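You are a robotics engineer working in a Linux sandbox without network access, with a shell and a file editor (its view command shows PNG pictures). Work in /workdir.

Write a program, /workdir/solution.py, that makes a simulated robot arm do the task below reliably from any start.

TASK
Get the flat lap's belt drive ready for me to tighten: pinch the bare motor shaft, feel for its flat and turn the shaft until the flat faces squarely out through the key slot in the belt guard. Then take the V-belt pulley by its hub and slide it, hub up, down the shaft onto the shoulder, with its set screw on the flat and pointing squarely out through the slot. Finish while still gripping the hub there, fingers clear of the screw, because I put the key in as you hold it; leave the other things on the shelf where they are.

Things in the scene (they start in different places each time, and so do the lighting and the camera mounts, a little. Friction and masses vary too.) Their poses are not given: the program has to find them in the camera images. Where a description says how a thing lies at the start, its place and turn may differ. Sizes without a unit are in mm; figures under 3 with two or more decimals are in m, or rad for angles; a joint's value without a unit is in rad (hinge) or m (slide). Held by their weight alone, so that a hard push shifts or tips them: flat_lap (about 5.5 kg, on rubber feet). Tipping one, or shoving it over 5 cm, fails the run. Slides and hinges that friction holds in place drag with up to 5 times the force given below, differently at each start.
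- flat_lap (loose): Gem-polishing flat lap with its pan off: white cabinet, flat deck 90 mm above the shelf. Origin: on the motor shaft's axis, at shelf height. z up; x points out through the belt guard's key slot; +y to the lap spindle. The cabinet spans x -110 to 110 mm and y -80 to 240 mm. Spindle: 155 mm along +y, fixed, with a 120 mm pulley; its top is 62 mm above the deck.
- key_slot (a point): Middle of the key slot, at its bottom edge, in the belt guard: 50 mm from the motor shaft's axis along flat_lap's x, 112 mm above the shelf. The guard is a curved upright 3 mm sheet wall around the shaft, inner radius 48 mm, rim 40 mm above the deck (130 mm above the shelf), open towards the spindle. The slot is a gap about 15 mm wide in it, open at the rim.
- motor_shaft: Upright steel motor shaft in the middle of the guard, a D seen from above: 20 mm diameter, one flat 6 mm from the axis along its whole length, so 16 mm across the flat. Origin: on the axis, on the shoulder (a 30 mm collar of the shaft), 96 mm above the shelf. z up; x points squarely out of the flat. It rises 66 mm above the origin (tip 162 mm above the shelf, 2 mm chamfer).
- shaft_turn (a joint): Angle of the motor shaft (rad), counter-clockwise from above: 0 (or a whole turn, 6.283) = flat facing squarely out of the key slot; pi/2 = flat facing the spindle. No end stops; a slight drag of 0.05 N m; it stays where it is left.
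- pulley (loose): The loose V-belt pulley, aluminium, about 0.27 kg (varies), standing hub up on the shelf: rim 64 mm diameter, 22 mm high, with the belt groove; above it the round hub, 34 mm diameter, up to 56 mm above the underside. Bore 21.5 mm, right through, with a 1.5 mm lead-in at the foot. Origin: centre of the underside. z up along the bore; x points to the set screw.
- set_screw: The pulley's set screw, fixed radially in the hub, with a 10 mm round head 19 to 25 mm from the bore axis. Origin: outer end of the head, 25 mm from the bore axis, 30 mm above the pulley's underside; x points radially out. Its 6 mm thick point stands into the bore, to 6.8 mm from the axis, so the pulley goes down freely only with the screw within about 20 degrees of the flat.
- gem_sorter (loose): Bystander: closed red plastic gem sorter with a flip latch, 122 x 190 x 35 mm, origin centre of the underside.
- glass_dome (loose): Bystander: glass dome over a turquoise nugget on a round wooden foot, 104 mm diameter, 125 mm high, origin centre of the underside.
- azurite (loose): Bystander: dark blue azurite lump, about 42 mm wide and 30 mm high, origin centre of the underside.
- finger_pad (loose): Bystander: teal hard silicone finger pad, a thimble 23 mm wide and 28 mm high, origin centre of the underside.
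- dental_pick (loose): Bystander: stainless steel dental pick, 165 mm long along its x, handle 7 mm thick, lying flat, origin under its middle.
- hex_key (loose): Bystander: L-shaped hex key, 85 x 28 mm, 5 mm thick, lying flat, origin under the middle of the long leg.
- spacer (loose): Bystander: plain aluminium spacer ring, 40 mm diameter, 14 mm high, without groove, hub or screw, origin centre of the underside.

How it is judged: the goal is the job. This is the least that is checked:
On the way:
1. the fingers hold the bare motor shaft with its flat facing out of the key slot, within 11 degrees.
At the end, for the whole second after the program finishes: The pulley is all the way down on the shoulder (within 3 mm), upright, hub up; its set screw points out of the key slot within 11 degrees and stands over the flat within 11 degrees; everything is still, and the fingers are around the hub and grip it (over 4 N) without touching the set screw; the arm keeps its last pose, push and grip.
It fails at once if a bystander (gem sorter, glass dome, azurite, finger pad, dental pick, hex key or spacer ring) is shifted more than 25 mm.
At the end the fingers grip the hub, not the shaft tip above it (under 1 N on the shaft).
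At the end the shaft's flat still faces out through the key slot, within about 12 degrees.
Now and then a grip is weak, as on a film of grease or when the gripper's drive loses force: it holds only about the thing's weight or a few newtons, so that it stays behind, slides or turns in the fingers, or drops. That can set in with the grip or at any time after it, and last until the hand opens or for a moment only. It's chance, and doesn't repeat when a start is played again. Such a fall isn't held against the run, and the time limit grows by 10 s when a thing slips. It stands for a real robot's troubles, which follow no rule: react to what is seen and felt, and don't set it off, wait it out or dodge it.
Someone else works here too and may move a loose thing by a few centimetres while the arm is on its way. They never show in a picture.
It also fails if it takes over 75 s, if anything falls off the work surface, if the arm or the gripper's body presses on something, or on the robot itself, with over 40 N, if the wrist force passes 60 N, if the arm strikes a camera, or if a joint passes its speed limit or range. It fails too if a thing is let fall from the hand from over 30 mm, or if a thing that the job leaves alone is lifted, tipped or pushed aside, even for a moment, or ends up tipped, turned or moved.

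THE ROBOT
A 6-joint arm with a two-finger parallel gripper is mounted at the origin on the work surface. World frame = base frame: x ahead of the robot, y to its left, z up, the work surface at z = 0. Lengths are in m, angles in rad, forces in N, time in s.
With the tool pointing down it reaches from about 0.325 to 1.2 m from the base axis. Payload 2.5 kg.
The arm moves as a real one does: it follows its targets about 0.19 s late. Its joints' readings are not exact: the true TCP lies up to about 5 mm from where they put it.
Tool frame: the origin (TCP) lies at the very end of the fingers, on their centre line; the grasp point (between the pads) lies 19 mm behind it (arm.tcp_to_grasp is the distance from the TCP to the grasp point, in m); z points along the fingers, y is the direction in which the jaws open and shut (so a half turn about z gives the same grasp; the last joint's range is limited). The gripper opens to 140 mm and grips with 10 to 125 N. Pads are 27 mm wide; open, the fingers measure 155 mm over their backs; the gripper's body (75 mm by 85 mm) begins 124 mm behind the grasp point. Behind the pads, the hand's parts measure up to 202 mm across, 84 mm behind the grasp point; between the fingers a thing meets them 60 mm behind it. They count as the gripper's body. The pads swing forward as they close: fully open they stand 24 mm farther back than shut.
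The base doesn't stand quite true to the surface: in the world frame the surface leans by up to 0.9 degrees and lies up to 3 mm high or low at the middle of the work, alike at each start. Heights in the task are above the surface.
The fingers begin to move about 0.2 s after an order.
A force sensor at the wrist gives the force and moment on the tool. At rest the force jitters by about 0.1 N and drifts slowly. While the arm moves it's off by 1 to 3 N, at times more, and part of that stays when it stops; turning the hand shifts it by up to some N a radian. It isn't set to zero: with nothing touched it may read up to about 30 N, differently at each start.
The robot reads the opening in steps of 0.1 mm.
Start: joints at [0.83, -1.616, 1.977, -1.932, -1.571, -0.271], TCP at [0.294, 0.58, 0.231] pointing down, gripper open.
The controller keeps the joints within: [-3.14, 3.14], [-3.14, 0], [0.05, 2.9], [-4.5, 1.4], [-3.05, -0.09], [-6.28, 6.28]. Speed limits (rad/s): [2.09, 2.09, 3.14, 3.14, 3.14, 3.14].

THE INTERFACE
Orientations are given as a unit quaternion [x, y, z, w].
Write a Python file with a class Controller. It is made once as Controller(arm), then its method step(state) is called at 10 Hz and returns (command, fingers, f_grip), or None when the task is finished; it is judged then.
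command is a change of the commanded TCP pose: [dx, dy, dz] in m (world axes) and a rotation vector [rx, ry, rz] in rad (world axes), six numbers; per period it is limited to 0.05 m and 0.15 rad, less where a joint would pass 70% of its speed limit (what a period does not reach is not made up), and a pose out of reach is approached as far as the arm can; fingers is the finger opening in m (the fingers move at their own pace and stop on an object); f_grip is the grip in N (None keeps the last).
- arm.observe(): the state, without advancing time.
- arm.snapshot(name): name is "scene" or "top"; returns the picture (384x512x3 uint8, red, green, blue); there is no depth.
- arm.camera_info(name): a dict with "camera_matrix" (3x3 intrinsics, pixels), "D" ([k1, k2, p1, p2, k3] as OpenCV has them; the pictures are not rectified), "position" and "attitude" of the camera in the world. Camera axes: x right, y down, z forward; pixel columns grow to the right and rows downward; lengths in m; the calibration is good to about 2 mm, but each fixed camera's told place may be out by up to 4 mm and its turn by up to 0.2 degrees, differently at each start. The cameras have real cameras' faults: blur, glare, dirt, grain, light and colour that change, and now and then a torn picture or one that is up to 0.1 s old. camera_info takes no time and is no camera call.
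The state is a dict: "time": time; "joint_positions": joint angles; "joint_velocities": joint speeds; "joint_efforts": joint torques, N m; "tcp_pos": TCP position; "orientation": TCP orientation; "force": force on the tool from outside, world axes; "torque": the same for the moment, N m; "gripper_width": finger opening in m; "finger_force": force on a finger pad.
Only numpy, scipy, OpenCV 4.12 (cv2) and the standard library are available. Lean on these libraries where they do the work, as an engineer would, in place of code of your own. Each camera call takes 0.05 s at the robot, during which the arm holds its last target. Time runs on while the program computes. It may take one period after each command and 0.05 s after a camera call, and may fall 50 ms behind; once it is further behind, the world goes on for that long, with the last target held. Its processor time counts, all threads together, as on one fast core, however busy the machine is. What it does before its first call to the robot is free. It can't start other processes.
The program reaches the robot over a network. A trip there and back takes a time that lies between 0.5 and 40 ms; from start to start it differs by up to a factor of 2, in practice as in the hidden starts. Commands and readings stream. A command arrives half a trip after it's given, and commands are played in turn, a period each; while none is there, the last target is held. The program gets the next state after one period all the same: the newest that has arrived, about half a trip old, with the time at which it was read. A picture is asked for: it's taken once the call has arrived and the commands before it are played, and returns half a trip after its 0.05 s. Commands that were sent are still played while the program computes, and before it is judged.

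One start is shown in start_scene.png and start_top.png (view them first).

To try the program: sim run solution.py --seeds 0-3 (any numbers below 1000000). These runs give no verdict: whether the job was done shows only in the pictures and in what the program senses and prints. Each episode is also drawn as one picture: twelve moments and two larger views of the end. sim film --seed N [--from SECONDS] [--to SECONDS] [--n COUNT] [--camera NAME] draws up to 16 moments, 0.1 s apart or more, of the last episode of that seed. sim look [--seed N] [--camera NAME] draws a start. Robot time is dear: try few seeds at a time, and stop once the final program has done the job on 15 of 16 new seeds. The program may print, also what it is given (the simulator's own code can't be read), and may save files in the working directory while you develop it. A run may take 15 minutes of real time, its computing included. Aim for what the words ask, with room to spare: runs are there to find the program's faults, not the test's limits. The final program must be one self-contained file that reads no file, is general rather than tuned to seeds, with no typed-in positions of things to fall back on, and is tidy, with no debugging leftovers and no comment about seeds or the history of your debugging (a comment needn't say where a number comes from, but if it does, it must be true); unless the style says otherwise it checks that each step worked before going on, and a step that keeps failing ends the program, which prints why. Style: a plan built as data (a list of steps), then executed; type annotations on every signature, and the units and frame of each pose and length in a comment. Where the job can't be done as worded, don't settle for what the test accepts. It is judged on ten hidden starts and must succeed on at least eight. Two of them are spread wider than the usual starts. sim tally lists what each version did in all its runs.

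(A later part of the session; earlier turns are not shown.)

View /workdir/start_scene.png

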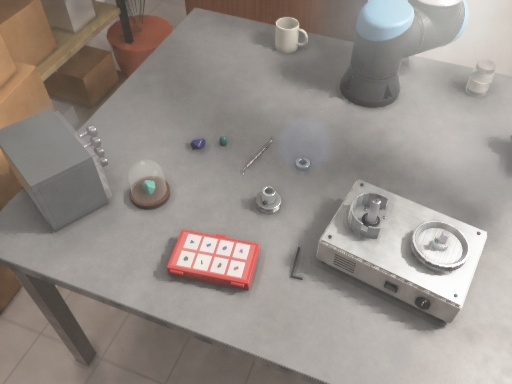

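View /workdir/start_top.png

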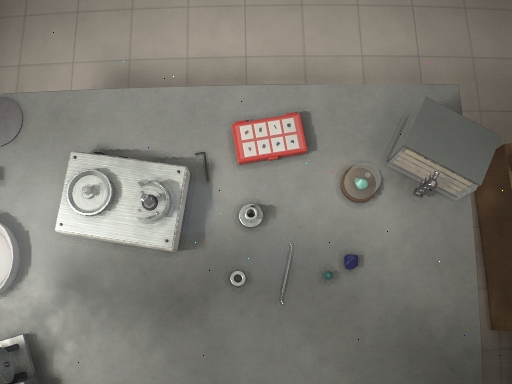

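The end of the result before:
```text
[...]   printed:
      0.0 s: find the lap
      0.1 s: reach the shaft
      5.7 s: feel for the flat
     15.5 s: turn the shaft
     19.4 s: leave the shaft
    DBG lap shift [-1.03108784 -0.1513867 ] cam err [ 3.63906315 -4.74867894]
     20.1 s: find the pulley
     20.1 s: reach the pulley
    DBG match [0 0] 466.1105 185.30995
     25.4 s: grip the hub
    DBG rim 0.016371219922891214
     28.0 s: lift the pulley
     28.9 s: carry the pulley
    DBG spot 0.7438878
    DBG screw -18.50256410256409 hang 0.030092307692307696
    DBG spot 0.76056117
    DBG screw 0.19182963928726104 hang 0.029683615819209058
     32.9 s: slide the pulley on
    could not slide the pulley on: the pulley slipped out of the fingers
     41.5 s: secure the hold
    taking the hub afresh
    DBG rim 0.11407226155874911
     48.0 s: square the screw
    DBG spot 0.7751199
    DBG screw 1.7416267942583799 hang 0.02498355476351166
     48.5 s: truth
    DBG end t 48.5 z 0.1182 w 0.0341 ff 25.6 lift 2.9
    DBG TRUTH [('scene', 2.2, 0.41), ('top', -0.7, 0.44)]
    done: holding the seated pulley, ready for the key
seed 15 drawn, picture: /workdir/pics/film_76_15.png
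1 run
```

```bash
cd /workdir; cp solution.py dev/with_dbg.py; sed -i '/print("DBG/d' solution.py; cat -n solution.py; awk 'length>120' solution.py | wc -l
```

```text
     1	"""Turn the flat lap's motor shaft so its flat faces the key slot, then seat the pulley on it.
     2	
     3	The job is the list PLAN at the end of the file; Controller runs it step by step. Lengths are in m,
     4	angles in rad and forces in N. Positions are in the world frame unless a comment names another.
     5	The tool always points down: its yaw is the direction of its x axis, counter-clockwise from world x,
     6	and the jaws open at right angles to that.
     7	"""
     8	from __future__ import annotations
     9	
    10	from collections import Counter
    11	from dataclasses import dataclass
    12	from typing import Any, Callable, Iterator, Optional
    13	
    14	import cv2
    15	import numpy as np
    16	from scipy.optimize import minimize
    17	from scipy.spatial.transform import Rotation
    18	
    19	Array = np.ndarray
    20	Command = tuple[Array, float, float]  # change of TCP pose (m, rad; world axes), opening (m), grip (N)
    21	Motion = Iterator[Command]
    22	
    23	# Flat lap, in its own frame (m): origin on the shaft axis at shelf height, x out of the key slot.
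    24	DECK_Z = 0.090
    25	SHOULDER_Z = 0.096
    26	SHAFT_TIP_Z = 0.162
    27	SHAFT_RADIUS = 0.010
    28	FLAT_OFFSET = 0.006
    29	DECK_SCREWS = np.array([[-0.09, -0.06], [0.09, -0.06], [0.09, 0.22], [-0.09, 0.22]])
    30	SEAL_RADIUS = 0.021  # outer edge of the black ring around the shoulder
    31	
    32	# Pulley, in its own frame (m): origin at the centre of the underside, x to the set screw.
    33	RIM_RADIUS = 0.032
    34	RIM_Z = 0.022
    35	HUB_RADIUS = 0.017
    36	HUB_Z = 0.056
    37	BORE_RADIUS = 0.01075
    38	SCREW_Z = 0.030
    39	CAUGHT_Z = SHAFT_TIP_Z - SCREW_Z + 0.003  # m above the shelf: the underside if the screw sits on the shaft's tip
    40	
    41	# Part of the shelf that is searched (m, world frame), and the size of a search cell (m).
    42	SEARCH_LOW = np.array([0.15, -0.60])
    43	SEARCH_HIGH = np.array([0.95, 0.70])
    44	CELL = 0.002
    45	ANGLES = np.radians(np.arange(360.0))  # directions tried for the screw and the flat (rad, world frame)
    46	
    47	# Heights of the TCP (m, world frame).
    48	TRAVEL_Z = 0.190  # the empty hand clears the shaft and the bystanders
    49	LOOK_Z = 0.230
    50	PINCH_Z = 0.135
    51	CARRY_Z = 0.220  # the pulley clears the shaft even if it has slid down the pads
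    52	RIM_GAP = 0.004  # m between the fingertips and the rim of the held pulley
    53	HANG = RIM_Z + RIM_GAP  # m from the TCP down to the underside of the held pulley
    54	
    55	# Arm and gripper.
    56	PERIOD = 0.1  # s
    57	SPEED = 0.38  # m/s
    58	TURN_SPEED = 1.4  # rad/s
    59	WRIST_SPEED = 2.0  # rad/s; beyond 2.2 the controller cuts commands short
    60	YAW_LIMIT = np.radians(290)  # keeps the last joint inside its range
    61	SENSOR_LEVER = 0.35  # m from the pads to the point that the wrist moment is taken about
    62	JAW_STIFFNESS = 17500.0  # N/m, sideways, of the closed fingers
    63	PAD_GIVE = 6e-5  # m by which the opening reads less per N of grip
    64	FEEL_GRIP = 10.0
    65	TURN_GRIP = 35.0
    66	HUB_GRIP = 25.0
    67	RESCUE_GRIP = 60.0
    68	SCREW_DOUBT = np.radians(12)  # two sightings of an unmoved screw differ by less
    69	
    70	
    71	def unit(angle: float | Array) -> Array:
    72	    """Horizontal unit vector(s) at an angle (rad) from world x."""
    73	    return np.stack([np.cos(angle), np.sin(angle)], axis=-1)
    74	
    75	
    76	def turned(points: Array, angle: float) -> Array:
    77	    """2-D points turned counter-clockwise by an angle (rad)."""
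    78	    return points @ np.array([unit(angle), unit(angle + np.pi / 2)])
    79	
    80	
    81	def wrap(angle: float, period: float = 2 * np.pi) -> float:
    82	    """The angle (rad) brought to within half a period of zero."""
    83	    return (angle + period / 2) % period - period / 2
    84	
    85	
    86	def at_height(xy: Array, z: float | Array) -> Array:
    87	    """3-D points from 2-D ones and a height (m)."""
    88	    return np.concatenate([xy, np.broadcast_to(z, xy.shape[:-1])[..., None]], axis=-1)
    89	
    90	
    91	def grid(low: Array, high: Array, cell: float) -> Array:
    92	    """Horizontal grid of points (m); columns run along x and rows along y."""
    93	    axes = [np.arange(a, b + cell / 2, cell) for a, b in zip(low, high)]
    94	    return np.stack(np.meshgrid(*axes), axis=-1)
    95	
    96	
    97	def shifted(image: Array, offset: Array) -> Array:
    98	    """Image whose pixel p holds the given image's value at p + offset (pixels)."""
    99	    matrix = np.array([[1.0, 0.0, -offset[0]], [0.0, 1.0, -offset[1]]])
   100	    return cv2.warpAffine(image, matrix, image.shape[::-1], flags=cv2.INTER_NEAREST)
   101	
   102	
   103	def peak(image: Array) -> tuple[int, int]:
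   104	    """Row and column of an image's largest value."""
   105	    return np.unravel_index(np.argmax(image), image.shape)
   106	
   107	
   108	@dataclass
   109	class Pose:
   110	    """An upright thing's origin (m) and the direction of its x axis (rad), in the world frame."""
   111	
   112	    xy: Array
   113	    yaw: float
   114	
   115	
   116	class View:
   117	    """A grey picture that can be read at points of the world (m, world frame)."""
   118	
   119	    def __init__(self, frames: list[Array], info: dict[str, Any], correction: Array) -> None:
   120	        self.grey = np.mean([cv2.cvtColor(f, cv2.COLOR_RGB2GRAY) for f in frames], axis=0, dtype=np.float32)
   121	        self.position = info["position"] + np.append(correction, 0.0)
   122	        self.axes = Rotation.from_quat(info["attitude"]).as_matrix()
   123	        self.matrix = np.asarray(info["camera_matrix"])
   124	        self.distortion = np.asarray(info["D"])
   125	
   126	    def pixels(self, points: Array) -> Array:
   127	        """Column and row of each point; the lenses distort radially only."""
   128	        local = (points - self.position) @ self.axes
   129	        ray = local[..., :2] / local[..., 2:]
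   130	        r2 = np.minimum(np.sum(ray * ray, axis=-1, keepdims=True), 1.0)
   131	        k1, k2, _, _, k3 = self.distortion
   132	        ray *= 1 + r2 * (k1 + r2 * (k2 + r2 * k3))
   133	        return ray * np.diag(self.matrix)[:2] + self.matrix[:2, 2]
   134	
   135	    def read(self, points: Array) -> Array:
   136	        """Grey level at each point of a 2-D array of points."""
   137	        return cv2.remap(self.grey, self.pixels(points).astype(np.float32), None, cv2.INTER_CUBIC,
   138	                         borderMode=cv2.BORDER_REPLICATE)
   139	
   140	
   141	def spot_strength(patch: Array, cell: float, blur: float = 0.0015, darkest: int = 1) -> Array:
   142	    """How much darker (0 to 1) each cell (m) is than the darkest few of eight places 9 mm around it."""
   143	    smooth = cv2.GaussianBlur(patch, (0, 0), blur / cell)
   144	    ring = np.array([shifted(smooth, 0.009 / cell * u) for u in unit(np.arange(8) * np.pi / 4)])
   145	    around = ring.min(0) if darkest == 1 else np.sort(ring, axis=0)[:darkest].mean(0)
   146	    depth = np.maximum(around - smooth, 0)
   147	    return depth / (depth + 10)
   148	
   149	
   150	def edges(plan: Array) -> tuple[Array, Array, Array]:
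   151	    """Strength (0 to 1) of the edge in each cell, and the cosine and sine of the way it gets brighter."""
   152	    gx, gy = cv2.Sobel(plan, cv2.CV_32F, 1, 0), cv2.Sobel(plan, cv2.CV_32F, 0, 1)
   153	    size = np.hypot(gx, gy) + 1e-3
   154	    return size / (size + 25), gx / size, gy / size
   155	
   156	
   157	def circle_strength(plan: Array, radius: float, signed: bool = False) -> Array:
   158	    """How well (up to 1) edges follow a circle (m) about each cell; if signed, one darker inside."""
   159	    weight, cos, sin = edges(plan)
   160	    if not signed:
   161	        cos, sin = cos * cos - sin * sin, 2 * cos * sin
   162	    reach = np.full(2, (np.ceil(radius / CELL) + 2) * CELL)
   163	    x, y = np.moveaxis(grid(-reach, reach, CELL), -1, 0)
   164	    band = np.exp(-0.5 * ((np.hypot(x, y) - radius) / 0.0012) ** 2)
   165	    band /= band.sum()
   166	    angle = np.arctan2(y, x) * (1 if signed else 2)
   167	    return (cv2.filter2D(weight * cos, -1, band * np.cos(angle))
   168	            + cv2.filter2D(weight * sin, -1, band * np.sin(angle)))
   169	
   170	
   171	def spread(image: Array, cells: int) -> Array:
   172	    """Largest value within some cells, which allows for the cameras' calibration errors."""
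   173	    return cv2.dilate(image, cv2.getStructuringElement(cv2.MORPH_ELLIPSE, (2 * cells + 1,) * 2))
   174	
   175	
   176	def search_lap(views: list[View]) -> Pose:
   177	    """Rough pose of the lap, from its four deck screws and the dark ring around the shaft."""
   178	    cells = grid(SEARCH_LOW, SEARCH_HIGH, CELL)
   179	    screws = ring = 0
   180	    for view in views:
   181	        plan = view.read(at_height(cells, DECK_Z))
   182	        screws = screws + spread(spot_strength(plan, CELL), 3)
   183	        ring = ring + spread(circle_strength(plan, SEAL_RADIUS, signed=True), 3)
   184	    screws, ring, cells = screws[::2, ::2].copy(), ring[::2, ::2].copy(), cells[::2, ::2]
   185	    best, pose = -np.inf, None
   186	    for yaw in np.radians(np.arange(-180, 180, 1.5)):
   187	        score = 2 * ring + sum(shifted(screws, o / (2 * CELL)) for o in turned(DECK_SCREWS, yaw))
   188	        if score.max() > best:
   189	            best, pose = score.max(), Pose(cells[peak(score)], yaw)
   190	    return pose
   191	
   192	
   193	def fit_lap(view: View, guess: Pose) -> Optional[Pose]:
   194	    """Pose of the lap from the deck screws that one view shows near a guess; None if too few."""
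   195	    cell = 0.0005
   196	    window = grid(np.full(2, -0.022), np.full(2, 0.022), cell)
   197	    near = np.linalg.norm(window, axis=-1) < 0.012
   198	    model, seen = [], []
   199	    for screw, expected in zip(DECK_SCREWS, guess.xy + turned(DECK_SCREWS, guess.yaw)):
   200	        strength = spot_strength(view.read(at_height(expected + window, DECK_Z)), cell) * near
   201	        if strength.max() > 0.3:
   202	            close = np.linalg.norm(window - window[peak(strength)], axis=-1) < 0.005
   203	            weight = np.maximum(strength - 0.6 * strength.max(), 0) * close
   204	            model.append(screw)
   205	            seen.append(expected + np.tensordot(weight, window, 2) / weight.sum())
   206	    while len(seen) >= 2:
   207	        a, b = np.array(model), np.array(seen)
   208	        yaw = float(np.angle(np.vdot((a - a.mean(0)) @ [1, 1j], (b - b.mean(0)) @ [1, 1j])))
   209	        origins = b - turned(a, yaw)
   210	        misfit = np.linalg.norm(origins - origins.mean(0), axis=1)
   211	        if misfit.max() < 0.0025:
   212	            return Pose(origins.mean(0), yaw)
   213	        del model[np.argmax(misfit)], seen[np.argmax(misfit)]
   214	    return None
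   215	
   216	
   217	def pulley_strength(view: View, cells: Array, base: float) -> Array:
   218	    """How much (up to about 1) each cell looks like the axis of a pulley standing at a height (m)."""
   219	    top = view.read(at_height(cells, base + HUB_Z))
   220	    rim = view.read(at_height(cells, base + RIM_Z))
   221	    bore = np.maximum(circle_strength(top, BORE_RADIUS, signed=True), 0)
   222	    return np.sqrt(bore * np.maximum(circle_strength(rim, RIM_RADIUS), 0))
   223	
   224	
   225	def fit_pulley(view: View, guess: Array, base: float) -> Array:
   226	    """Axis of the pulley (m, world frame) as one view shows it, from the bore's mouth and the rim."""
   227	    ways = unit(np.linspace(0, 2 * np.pi, 48, endpoint=False))
   228	    across = np.array([-0.0015, 0.0015])[:, None, None]
   229	    bore = at_height((BORE_RADIUS + 0.0005 + across) * ways, base + HUB_Z)
   230	    rim = at_height((RIM_RADIUS + across) * ways, base + RIM_Z)
   231	
   232	    def cost(offset_mm: Array) -> float:
   233	        centre = np.append(guess + offset_mm / 1000, 0.0)
   234	        mouth = np.diff(view.read(bore + centre), axis=0)
   235	        edge = np.abs(np.diff(view.read(rim + centre), axis=0))
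   236	        return -float(np.mean(mouth / (np.abs(mouth) + 40)) + 0.5 * np.mean(edge / (edge + 40)))
   237	
   238	    simplex = np.array([[-1.0, -1.0], [1.5, 0.0], [0.0, 1.5]])
   239	    fit = minimize(cost, np.zeros(2), method="Nelder-Mead", options={"initial_simplex": simplex, "xatol": 0.1})
   240	    return guess + fit.x / 1000
   241	
   242	
   243	def screw_strength(view: View, axis: Array, base: float) -> Array:
   244	    """For each of ANGLES, how dark the screw's place is on a pulley standing at an axis and height (m)."""
   245	    out, side = unit(ANGLES)[:, None], unit(ANGLES + np.pi / 2)[:, None]
   246	    r, s, z = np.array([(r, s, z) for r in (0.020, 0.022, 0.024)
   247	                        for s in (-0.003, 0.0, 0.003) for z in (-0.002, 0.002)]).T
   248	    points = at_height(axis + r[:, None] * out + s[:, None] * side, base + SCREW_Z + z)
   249	    # A point is hidden if its line of sight passes through the hub.
   250	    sight = view.position - points
   251	    run = sight[..., :2] * ((base + HUB_Z - points[..., 2]) / sight[..., 2])[..., None]
   252	    along = np.clip(np.sum((axis - points[..., :2]) * run, -1) / np.sum(run * run, -1), 0, 1)
   253	    visible = np.linalg.norm(points[..., :2] + along[..., None] * run - axis, axis=-1) > HUB_RADIUS
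   254	    pixels = view.pixels(points).astype(np.float32)
   255	    # The head is darker both than what lies just around it and than the metal at other angles.
   256	    closed = cv2.morphologyEx(view.grey, cv2.MORPH_CLOSE, cv2.getStructuringElement(cv2.MORPH_ELLIPSE, (7, 7)))
   257	    grey, around = (cv2.remap(image, pixels, None, cv2.INTER_LINEAR) for image in (view.grey, closed))
   258	    darkness = np.maximum(1 - (grey + 5) / (np.minimum(around, np.median(grey[visible])) + 5), 0)
   259	    return np.sum(darkness * visible, 1) / np.sqrt(np.maximum(visible.sum(1), 6) * len(r))
   260	
   261	
   262	def held_screw(view: View, axis: Array, tcp: Array, facing: float, heights: Array) -> Optional[tuple[float, float]]:
   263	    """Direction (rad) and height (m) of the screw head where it shows between the fingers, if it does.
   264	
   265	    The pulley's axis, the TCP and the heights to try are in m; `facing` (rad) is the open side of the jaws.
   266	    """
   267	    centre = np.append(axis, heights.mean())
   268	    sight = centre - view.position
   269	    right = np.append(unit(np.arctan2(sight[1], sight[0]) - np.pi / 2), 0.0)
   270	    plane = np.array([right, np.cross(sight / np.linalg.norm(sight), right)])
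   271	    cell, reach = 0.0005, np.full(2, 0.05)
   272	    strength = spot_strength(view.read(centre + grid(-reach, reach, cell) @ plane), cell, blur=0.002, darkest=3)
   273	    for side in (-1, 1):
   274	        box = np.array([(x, side * y, z) for x in (-0.015, 0.015) for y in (0.015, 0.027) for z in (-0.004, 0.08)])
< truncated lines 275-667 >
....width - (SHAFT_RADIUS + FLAT_OFFSET)) < tolerance
   668	
   669	    def turn_shaft(self) -> Motion:
   670	        """Turn the held shaft until its flat faces the key slot; the jaws' middle circles the axis."""
   671	        hand = self.hand
   672	        turn = wrap(self.lap.yaw - self.flat)
   673	        if abs(hand.yaw + turn) > YAW_LIMIT + 0.5:
   674	            turn -= np.copysign(2 * np.pi, turn)
   675	        hand.grip = TURN_GRIP
   676	        yield from hand.wait(2)
   677	        for share in smooth_shares(abs(turn) / (0.8 * TURN_SPEED)):
   678	            orbit = (unit(self.flat) - unit(self.flat + turn * share)) * (SHAFT_RADIUS - FLAT_OFFSET) / 2
   679	            self.flat += turn * share
   680	            yield from hand.send(np.append(orbit + 2e-5 * hand.side_force, 0.0), turn * share)
   681	        yield from hand.settle()
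   682	        yield from hand.wait(3)
   683	        if not hand.firm:
   684	            yield from self.pinch(hand.target[:2], hand.yaw, [])
   685	        if not self.across_flat(0.0006):
   686	            raise StepFailed("the shaft slipped in the fingers")
   687	        middle = hand.position[:2] + hand.side_force / JAW_STIFFNESS
   688	        if (middle - self.felt_axis) @ unit(self.flat) > 0:
   689	            raise StepFailed("the flat faces away from the slot")
   690	
   691	    def leave_shaft(self) -> Motion:
   692	        """Let go and rise; then tie the cameras to the arm's own readings by the shaft's felt axis."""
   693	        hand = self.hand
   694	        yield from hand.open(0.040)
   695	        if hand.state["finger_force"] > 1:
   696	            raise StepFailed("the fingers did not let go of the shaft")
   697	        yield from hand.move_to_height(TRAVEL_Z)
   698	        seen = fit_lap(self.look("scene", 2), self.lap) or self.lap
   699	        for correction in self.corrections.values():
   700	            correction += self.felt_axis - seen.xy
   701	        self.lap.xy = self.felt_axis
   702	
   703	    # The pulley
   704	
   705	    def reach_pulley(self) -> Motion:
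   706	        """Lower the open jaws beside the hub, with the screw at one of their open sides."""
   707	        def last_look() -> None:
   708	            if self.pulley_view and pulley_shift(self.pulley_view, self.look("scene", 2), pulley.xy, base) > 0.005:
   709	                raise StepFailed("the pulley has been moved")
   710	
   711	        hand, pulley, base = self.hand, self.pulley, self.pulley_base
   712	        hand.opening = 0.060
   713	        yaw = hand.nearest_yaw(pulley.yaw, wrap(self.lap.yaw - pulley.yaw))
   714	        yield from hand.move(pulley.xy, TRAVEL_Z, yaw)
   715	        yield from hand.lower_past(base + HUB_Z, base + RIM_Z + 0.007, last_look)
   716	        self.screw_in_hand = wrap(pulley.yaw - yaw)
   717	
   718	    def grip_hub(self) -> Motion:
   719	        yield from self.close_on_hub(self.pulley_base)
   720	        self.pickup = self.hand.target[:2]
   721	
   722	    def close_on_hub(self, base: float) -> Motion:
   723	        """With the open jaws beside the hub of a pulley standing at a height (m), grip it just above the rim."""
   724	        hand = self.hand
   725	        hand.opening = 0.048
   726	        yield from hand.touch_down(base + RIM_Z - 0.014)
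   727	        self.hang = HANG
   728	        for _ in range(3):
   729	            hand.tare()
   730	            yield from hand.close(HUB_GRIP)
   731	            held, firm = self.on_hub(), hand.firm
   732	            if held and firm:
   733	                return
   734	            yield from hand.open(0.052)
   735	            yield from hand.wait(1)
   736	            if not held:
   737	                raise StepFailed("the jaws did not close on the hub")
   738	        raise StepFailed("the grip on the hub stays weak")
   739	
   740	    def on_hub(self) -> bool:
   741	        return abs(self.hand.width - 2 * HUB_RADIUS) < 0.002
   742	
   743	    def over_shaft(self) -> bool:
   744	        return np.linalg.norm(self.hand.position[:2] - self.lap.xy) < 0.010
   745	
   746	    def check_held(self) -> None:
   747	        """Fail if the jaws have lost the hub; a pulley lost over the shaft may have slid down it."""
   748	        if self.hand.width < 2 * HUB_RADIUS - 0.004:
   749	            self.hand.opening = 0.060
   750	            raise StepFailed("the pulley slipped out of the fingers",
   751	                             resume="secure the hold" if self.over_shaft() else "find the pulley")
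   752	
   753	    def check_carried(self) -> None:
   754	        """As check_held; a grip that weakens short of the shaft also ends the carry."""
   755	        self.check_held()
   756	        if not self.hand.firm and np.linalg.norm(self.hand.target[:2] - self.lap.xy) > 0.03:
   757	            self.hand.grip = RESCUE_GRIP
   758	            raise GripWeakened()
   759	
   760	    def put_back(self) -> Motion:
   761	        """Stand the pulley where it came from, however far it has slid down the pads, and let go."""
   762	        hand = self.hand
   763	        yield from hand.move(self.pickup, hand.target[2], check=self.check_held)
   764	        yield from hand.move_to_height(min(hand.target[2], self.pulley_base + HUB_Z), check=self.check_held)
   765	        yield from hand.settle()
   766	        hand.tare()
   767	        yield from hand.press_down(self.pulley_base + RIM_Z - 0.012, self.check_held)
   768	        yield from hand.open(0.052)
   769	        yield from hand.move_to_height(hand.position[2] + 0.002)
   770	
   771	    def lift_pulley(self) -> Motion:
   772	        """Raise the pulley a little and feel its weight."""
   773	        hand = self.hand
   774	        yield from hand.move_to_height(hand.target[2] + 0.008, speed=0.04)
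   775	        yield from hand.wait(4)
   776	        if hand.lift > -1.2 or not hand.firm:
   777	            yield from self.put_back()
   778	            raise StepFailed("the pulley does not come along")
   779	
   780	    def carry_pulley(self) -> Motion:
   781	        """Bring the pulley over the shaft, screw towards the slot, and look how it sits in the hand."""
   782	        hand = self.hand
   783	        for _ in range(4):
   784	            try:
   785	                if hand.target[2] < CARRY_Z - 0.001:
   786	                    yield from hand.move_to_height(CARRY_Z, check=self.check_carried)
   787	                yield from hand.move(self.lap.xy, CARRY_Z, hand.yaw + self.screw_offset(), check=self.check_carried)
   788	            except GripWeakened:
   789	                yield from self.put_back()
   790	                raise StepFailed("the grip went weak on the way", resume="grip the hub") from None
   791	            yield from hand.settle()
   792	            scene = self.look("scene", 3)
   793	            self.check_held()
   794	            if self.lap_has_moved(scene):
   795	                continue
   796	            bases = hand.position[2] - HANG - np.arange(-0.012, 0.028, 0.001)
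   797	            if abs(self.sight_screw(scene, hand.position[:2], bases)) < SCREW_DOUBT:
   798	                return
   799	        raise StepFailed("the pulley keeps turning in the fingers")
   800	
   801	    def sight_screw(self, scene: View, axis: Array, bases: Array) -> float:
   802	        """Update how the pulley sits in the hand from its screw; return the screw's misjudged angle (rad).
   803	
   804	        `axis` (m) is where the pulley's axis is, and `bases` (m) the heights its underside may be at.
   805	        """
   806	        hand = self.hand
   807	        facing = hand.yaw + np.pi * round(self.screw_in_hand / np.pi)
   808	        sighting = held_screw(scene, axis, hand.position, facing, bases + SCREW_Z)
   809	        if sighting is None:
   810	            return 0.0
   811	        error = wrap(sighting[0] - hand.yaw - self.screw_in_hand)
   812	        # A small difference may be the error of either sighting; a large one means the pulley has turned.
   813	        self.screw_in_hand += 0.7 * error if abs(error) < SCREW_DOUBT else error
   814	        self.hang = hand.position[2] - (sighting[1] - SCREW_Z)
   815	        return error
   816	
   817	    def screw_offset(self) -> float:
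   818	        """Turn (rad) that would point the held pulley's screw at the key slot."""
   819	        return wrap(self.lap.yaw - self.hand.yaw - self.screw_in_hand)
   820	
   821	    def slide_on(self) -> Motion:
   822	        """Slide the pulley down the shaft, trying beside the first place if it sits on the tip."""
   823	        hand = self.hand
   824	        yaw = hand.yaw + self.screw_offset()
   825	        # The jaws centre the hub one way only, so the search runs along the pads.
   826	        for along in (0.0, 0.005, -0.005, 0.010, -0.010):
   827	            yield from hand.move(self.lap.xy + along * unit(yaw), hand.target[2], yaw, speed=0.05)
   828	            yield from hand.settle()
   829	            hand.tare()
   830	            yield from hand.press_down(SHOULDER_Z + RIM_Z - 0.012, self.check_held)
   831	            if hand.position[2] - self.hang < SHAFT_TIP_Z - 0.018:
   832	                break
   833	            yield from hand.move_to_height(hand.position[2] + 0.004, speed=0.05)
   834	            if self.lap_has_moved(self.look("scene", 2)):
   835	                raise StepFailed("the lap has been moved")
   836	        else:
   837	            raise StepFailed("the bore does not find the shaft")
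   838	        # Only the screw, caught on the tip, can stop the loose bore above the shoulder, and that is far above.
   839	        if hand.position[2] > SHOULDER_Z + max(self.hang + 0.012, HANG + 0.022):
   840	            raise StepFailed("the pulley stops short of the shoulder")
   841	
   842	    def secure_hold(self) -> Motion:
   843	        """Ease the push; take the seated pulley's hub afresh if the hold is weak, shallow or askew."""
   844	        hand = self.hand
   845	        yield from hand.send(np.array([0.0, 0.0, hand.position[2] - hand.target[2]]))
   846	        yield from hand.wait(3)
   847	        askew = abs(wrap(self.screw_in_hand, np.pi)) > np.radians(20)
   848	        if self.on_hub() and hand.firm and hand.position[2] < SHOULDER_Z + HANG + 0.006 and not askew:
   849	            return
   850	        print("taking the hub afresh")
   851	        screw = hand.yaw + self.screw_in_hand
   852	        yield from hand.open(0.052)
   853	        yield from hand.move(self.lap.xy, hand.target[2], hand.nearest_yaw(screw))
   854	        self.screw_in_hand = wrap(screw - hand.yaw)
   855	        above_rim = SHOULDER_Z + RIM_Z + 0.007
   856	        if hand.target[2] > SHAFT_TIP_Z:
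   857	            try:
   858	                yield from hand.lower_past(CAUGHT_Z + RIM_Z, above_rim)
   859	            except StepFailed:
   860	                yield from self.close_on_hub(CAUGHT_Z)
   861	                raise StepFailed("the pulley is caught on its screw", resume="carry the pulley") from None
   862	        else:
   863	            yield from hand.move_to_height(min(hand.target[2], above_rim), speed=0.04)
   864	        yield from self.close_on_hub(SHOULDER_Z)
   865	
   866	    def square_screw(self) -> Motion:
   867	        """Look at the seated pulley's screw, turn it to the slot if it is off, and hold still."""
   868	        hand = self.hand
   869	        for _ in range(3):
   870	            scene = self.look("scene", 4)
   871	            seen = fit_lap(scene, self.lap) or self.lap
   872	            self.sight_screw(scene, seen.xy, SHOULDER_Z + np.arange(-0.008, 0.009, 0.001))
   873	            if abs(self.screw_offset()) < np.radians(2.5):
   874	                break
   875	            yield from hand.move(hand.target[:2], hand.target[2], hand.yaw + self.screw_offset())
   876	            yield from hand.settle()
   877	        else:
   878	            yield from hand.open(0.052)
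   879	            raise StepFailed("the screw does not follow the hand")
   880	        yield from hand.wait(3)
   881	        if not (self.on_hub() and hand.firm):
   882	            raise StepFailed("the hold on the hub has gone weak")
   883	
   884	
   885	@dataclass(frozen=True)
   886	class Step:
   887	    """One step of the plan: if its check fails, the plan goes back to the step named `resume`."""
   888	
   889	    name: str
   890	    run: Callable[[Job], Motion]
   891	    resume: str
   892	    tries: int = 3
   893	
   894	
   895	PLAN = [
   896	    Step("find the lap", Job.find_lap, resume="find the lap"),
   897	    Step("reach the shaft", Job.reach_shaft, resume="reach the shaft", tries=4),
   898	    Step("feel for the flat", Job.feel_flat, resume="feel for the flat"),
   899	    Step("turn the shaft", Job.turn_shaft, resume="feel for the flat"),
   900	    Step("leave the shaft", Job.leave_shaft, resume="leave the shaft"),
   901	    Step("find the pulley", Job.find_pulley, resume="find the pulley"),
   902	    Step("reach the pulley", Job.reach_pulley, resume="find the pulley"),
   903	    Step("grip the hub", Job.grip_hub, resume="find the pulley"),
   904	    Step("lift the pulley", Job.lift_pulley, resume="grip the hub"),
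   905	    Step("carry the pulley", Job.carry_pulley, resume="carry the pulley"),
   906	    Step("slide the pulley on", Job.slide_on, resume="carry the pulley"),
   907	    Step("secure the hold", Job.secure_hold, resume="find the pulley"),
   908	    Step("square the screw", Job.square_screw, resume="secure the hold"),
   909	]
   910	
   911	
   912	class Controller:
   913	    """Runs PLAN, one command a period."""
   914	
   915	    def __init__(self, arm: Any) -> None:
   916	        self.job = Job(arm)
   917	        self.commands = self.execute(PLAN)
   918	
   919	    def execute(self, plan: list[Step]) -> Motion:
   920	        names = [step.name for step in plan]
   921	        failures: Counter[str] = Counter()
   922	        index = 0
   923	        while index < len(plan):
   924	            step = plan[index]
   925	            print(f"{self.job.hand.state['time']:5.1f} s: {step.name}")
   926	            try:
   927	                yield from step.run(self.job)
   928	                index += 1
   929	            except StepFailed as failure:
   930	                failures[step.name] += 1
   931	                if failures[step.name] >= step.tries:
   932	                    print(f"giving up, could not {step.name}: {failure}")
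   933	                    return
   934	                print(f"could not {step.name}: {failure}")
   935	                index = names.index(failure.resume or step.resume)
   936	        print("done: holding the seated pulley, ready for the key")
   937	
   938	    def step(self, state: dict[str, Any]) -> Optional[Command]:
   939	        self.job.hand.state = state
   940	        return next(self.commands, None)
0
```

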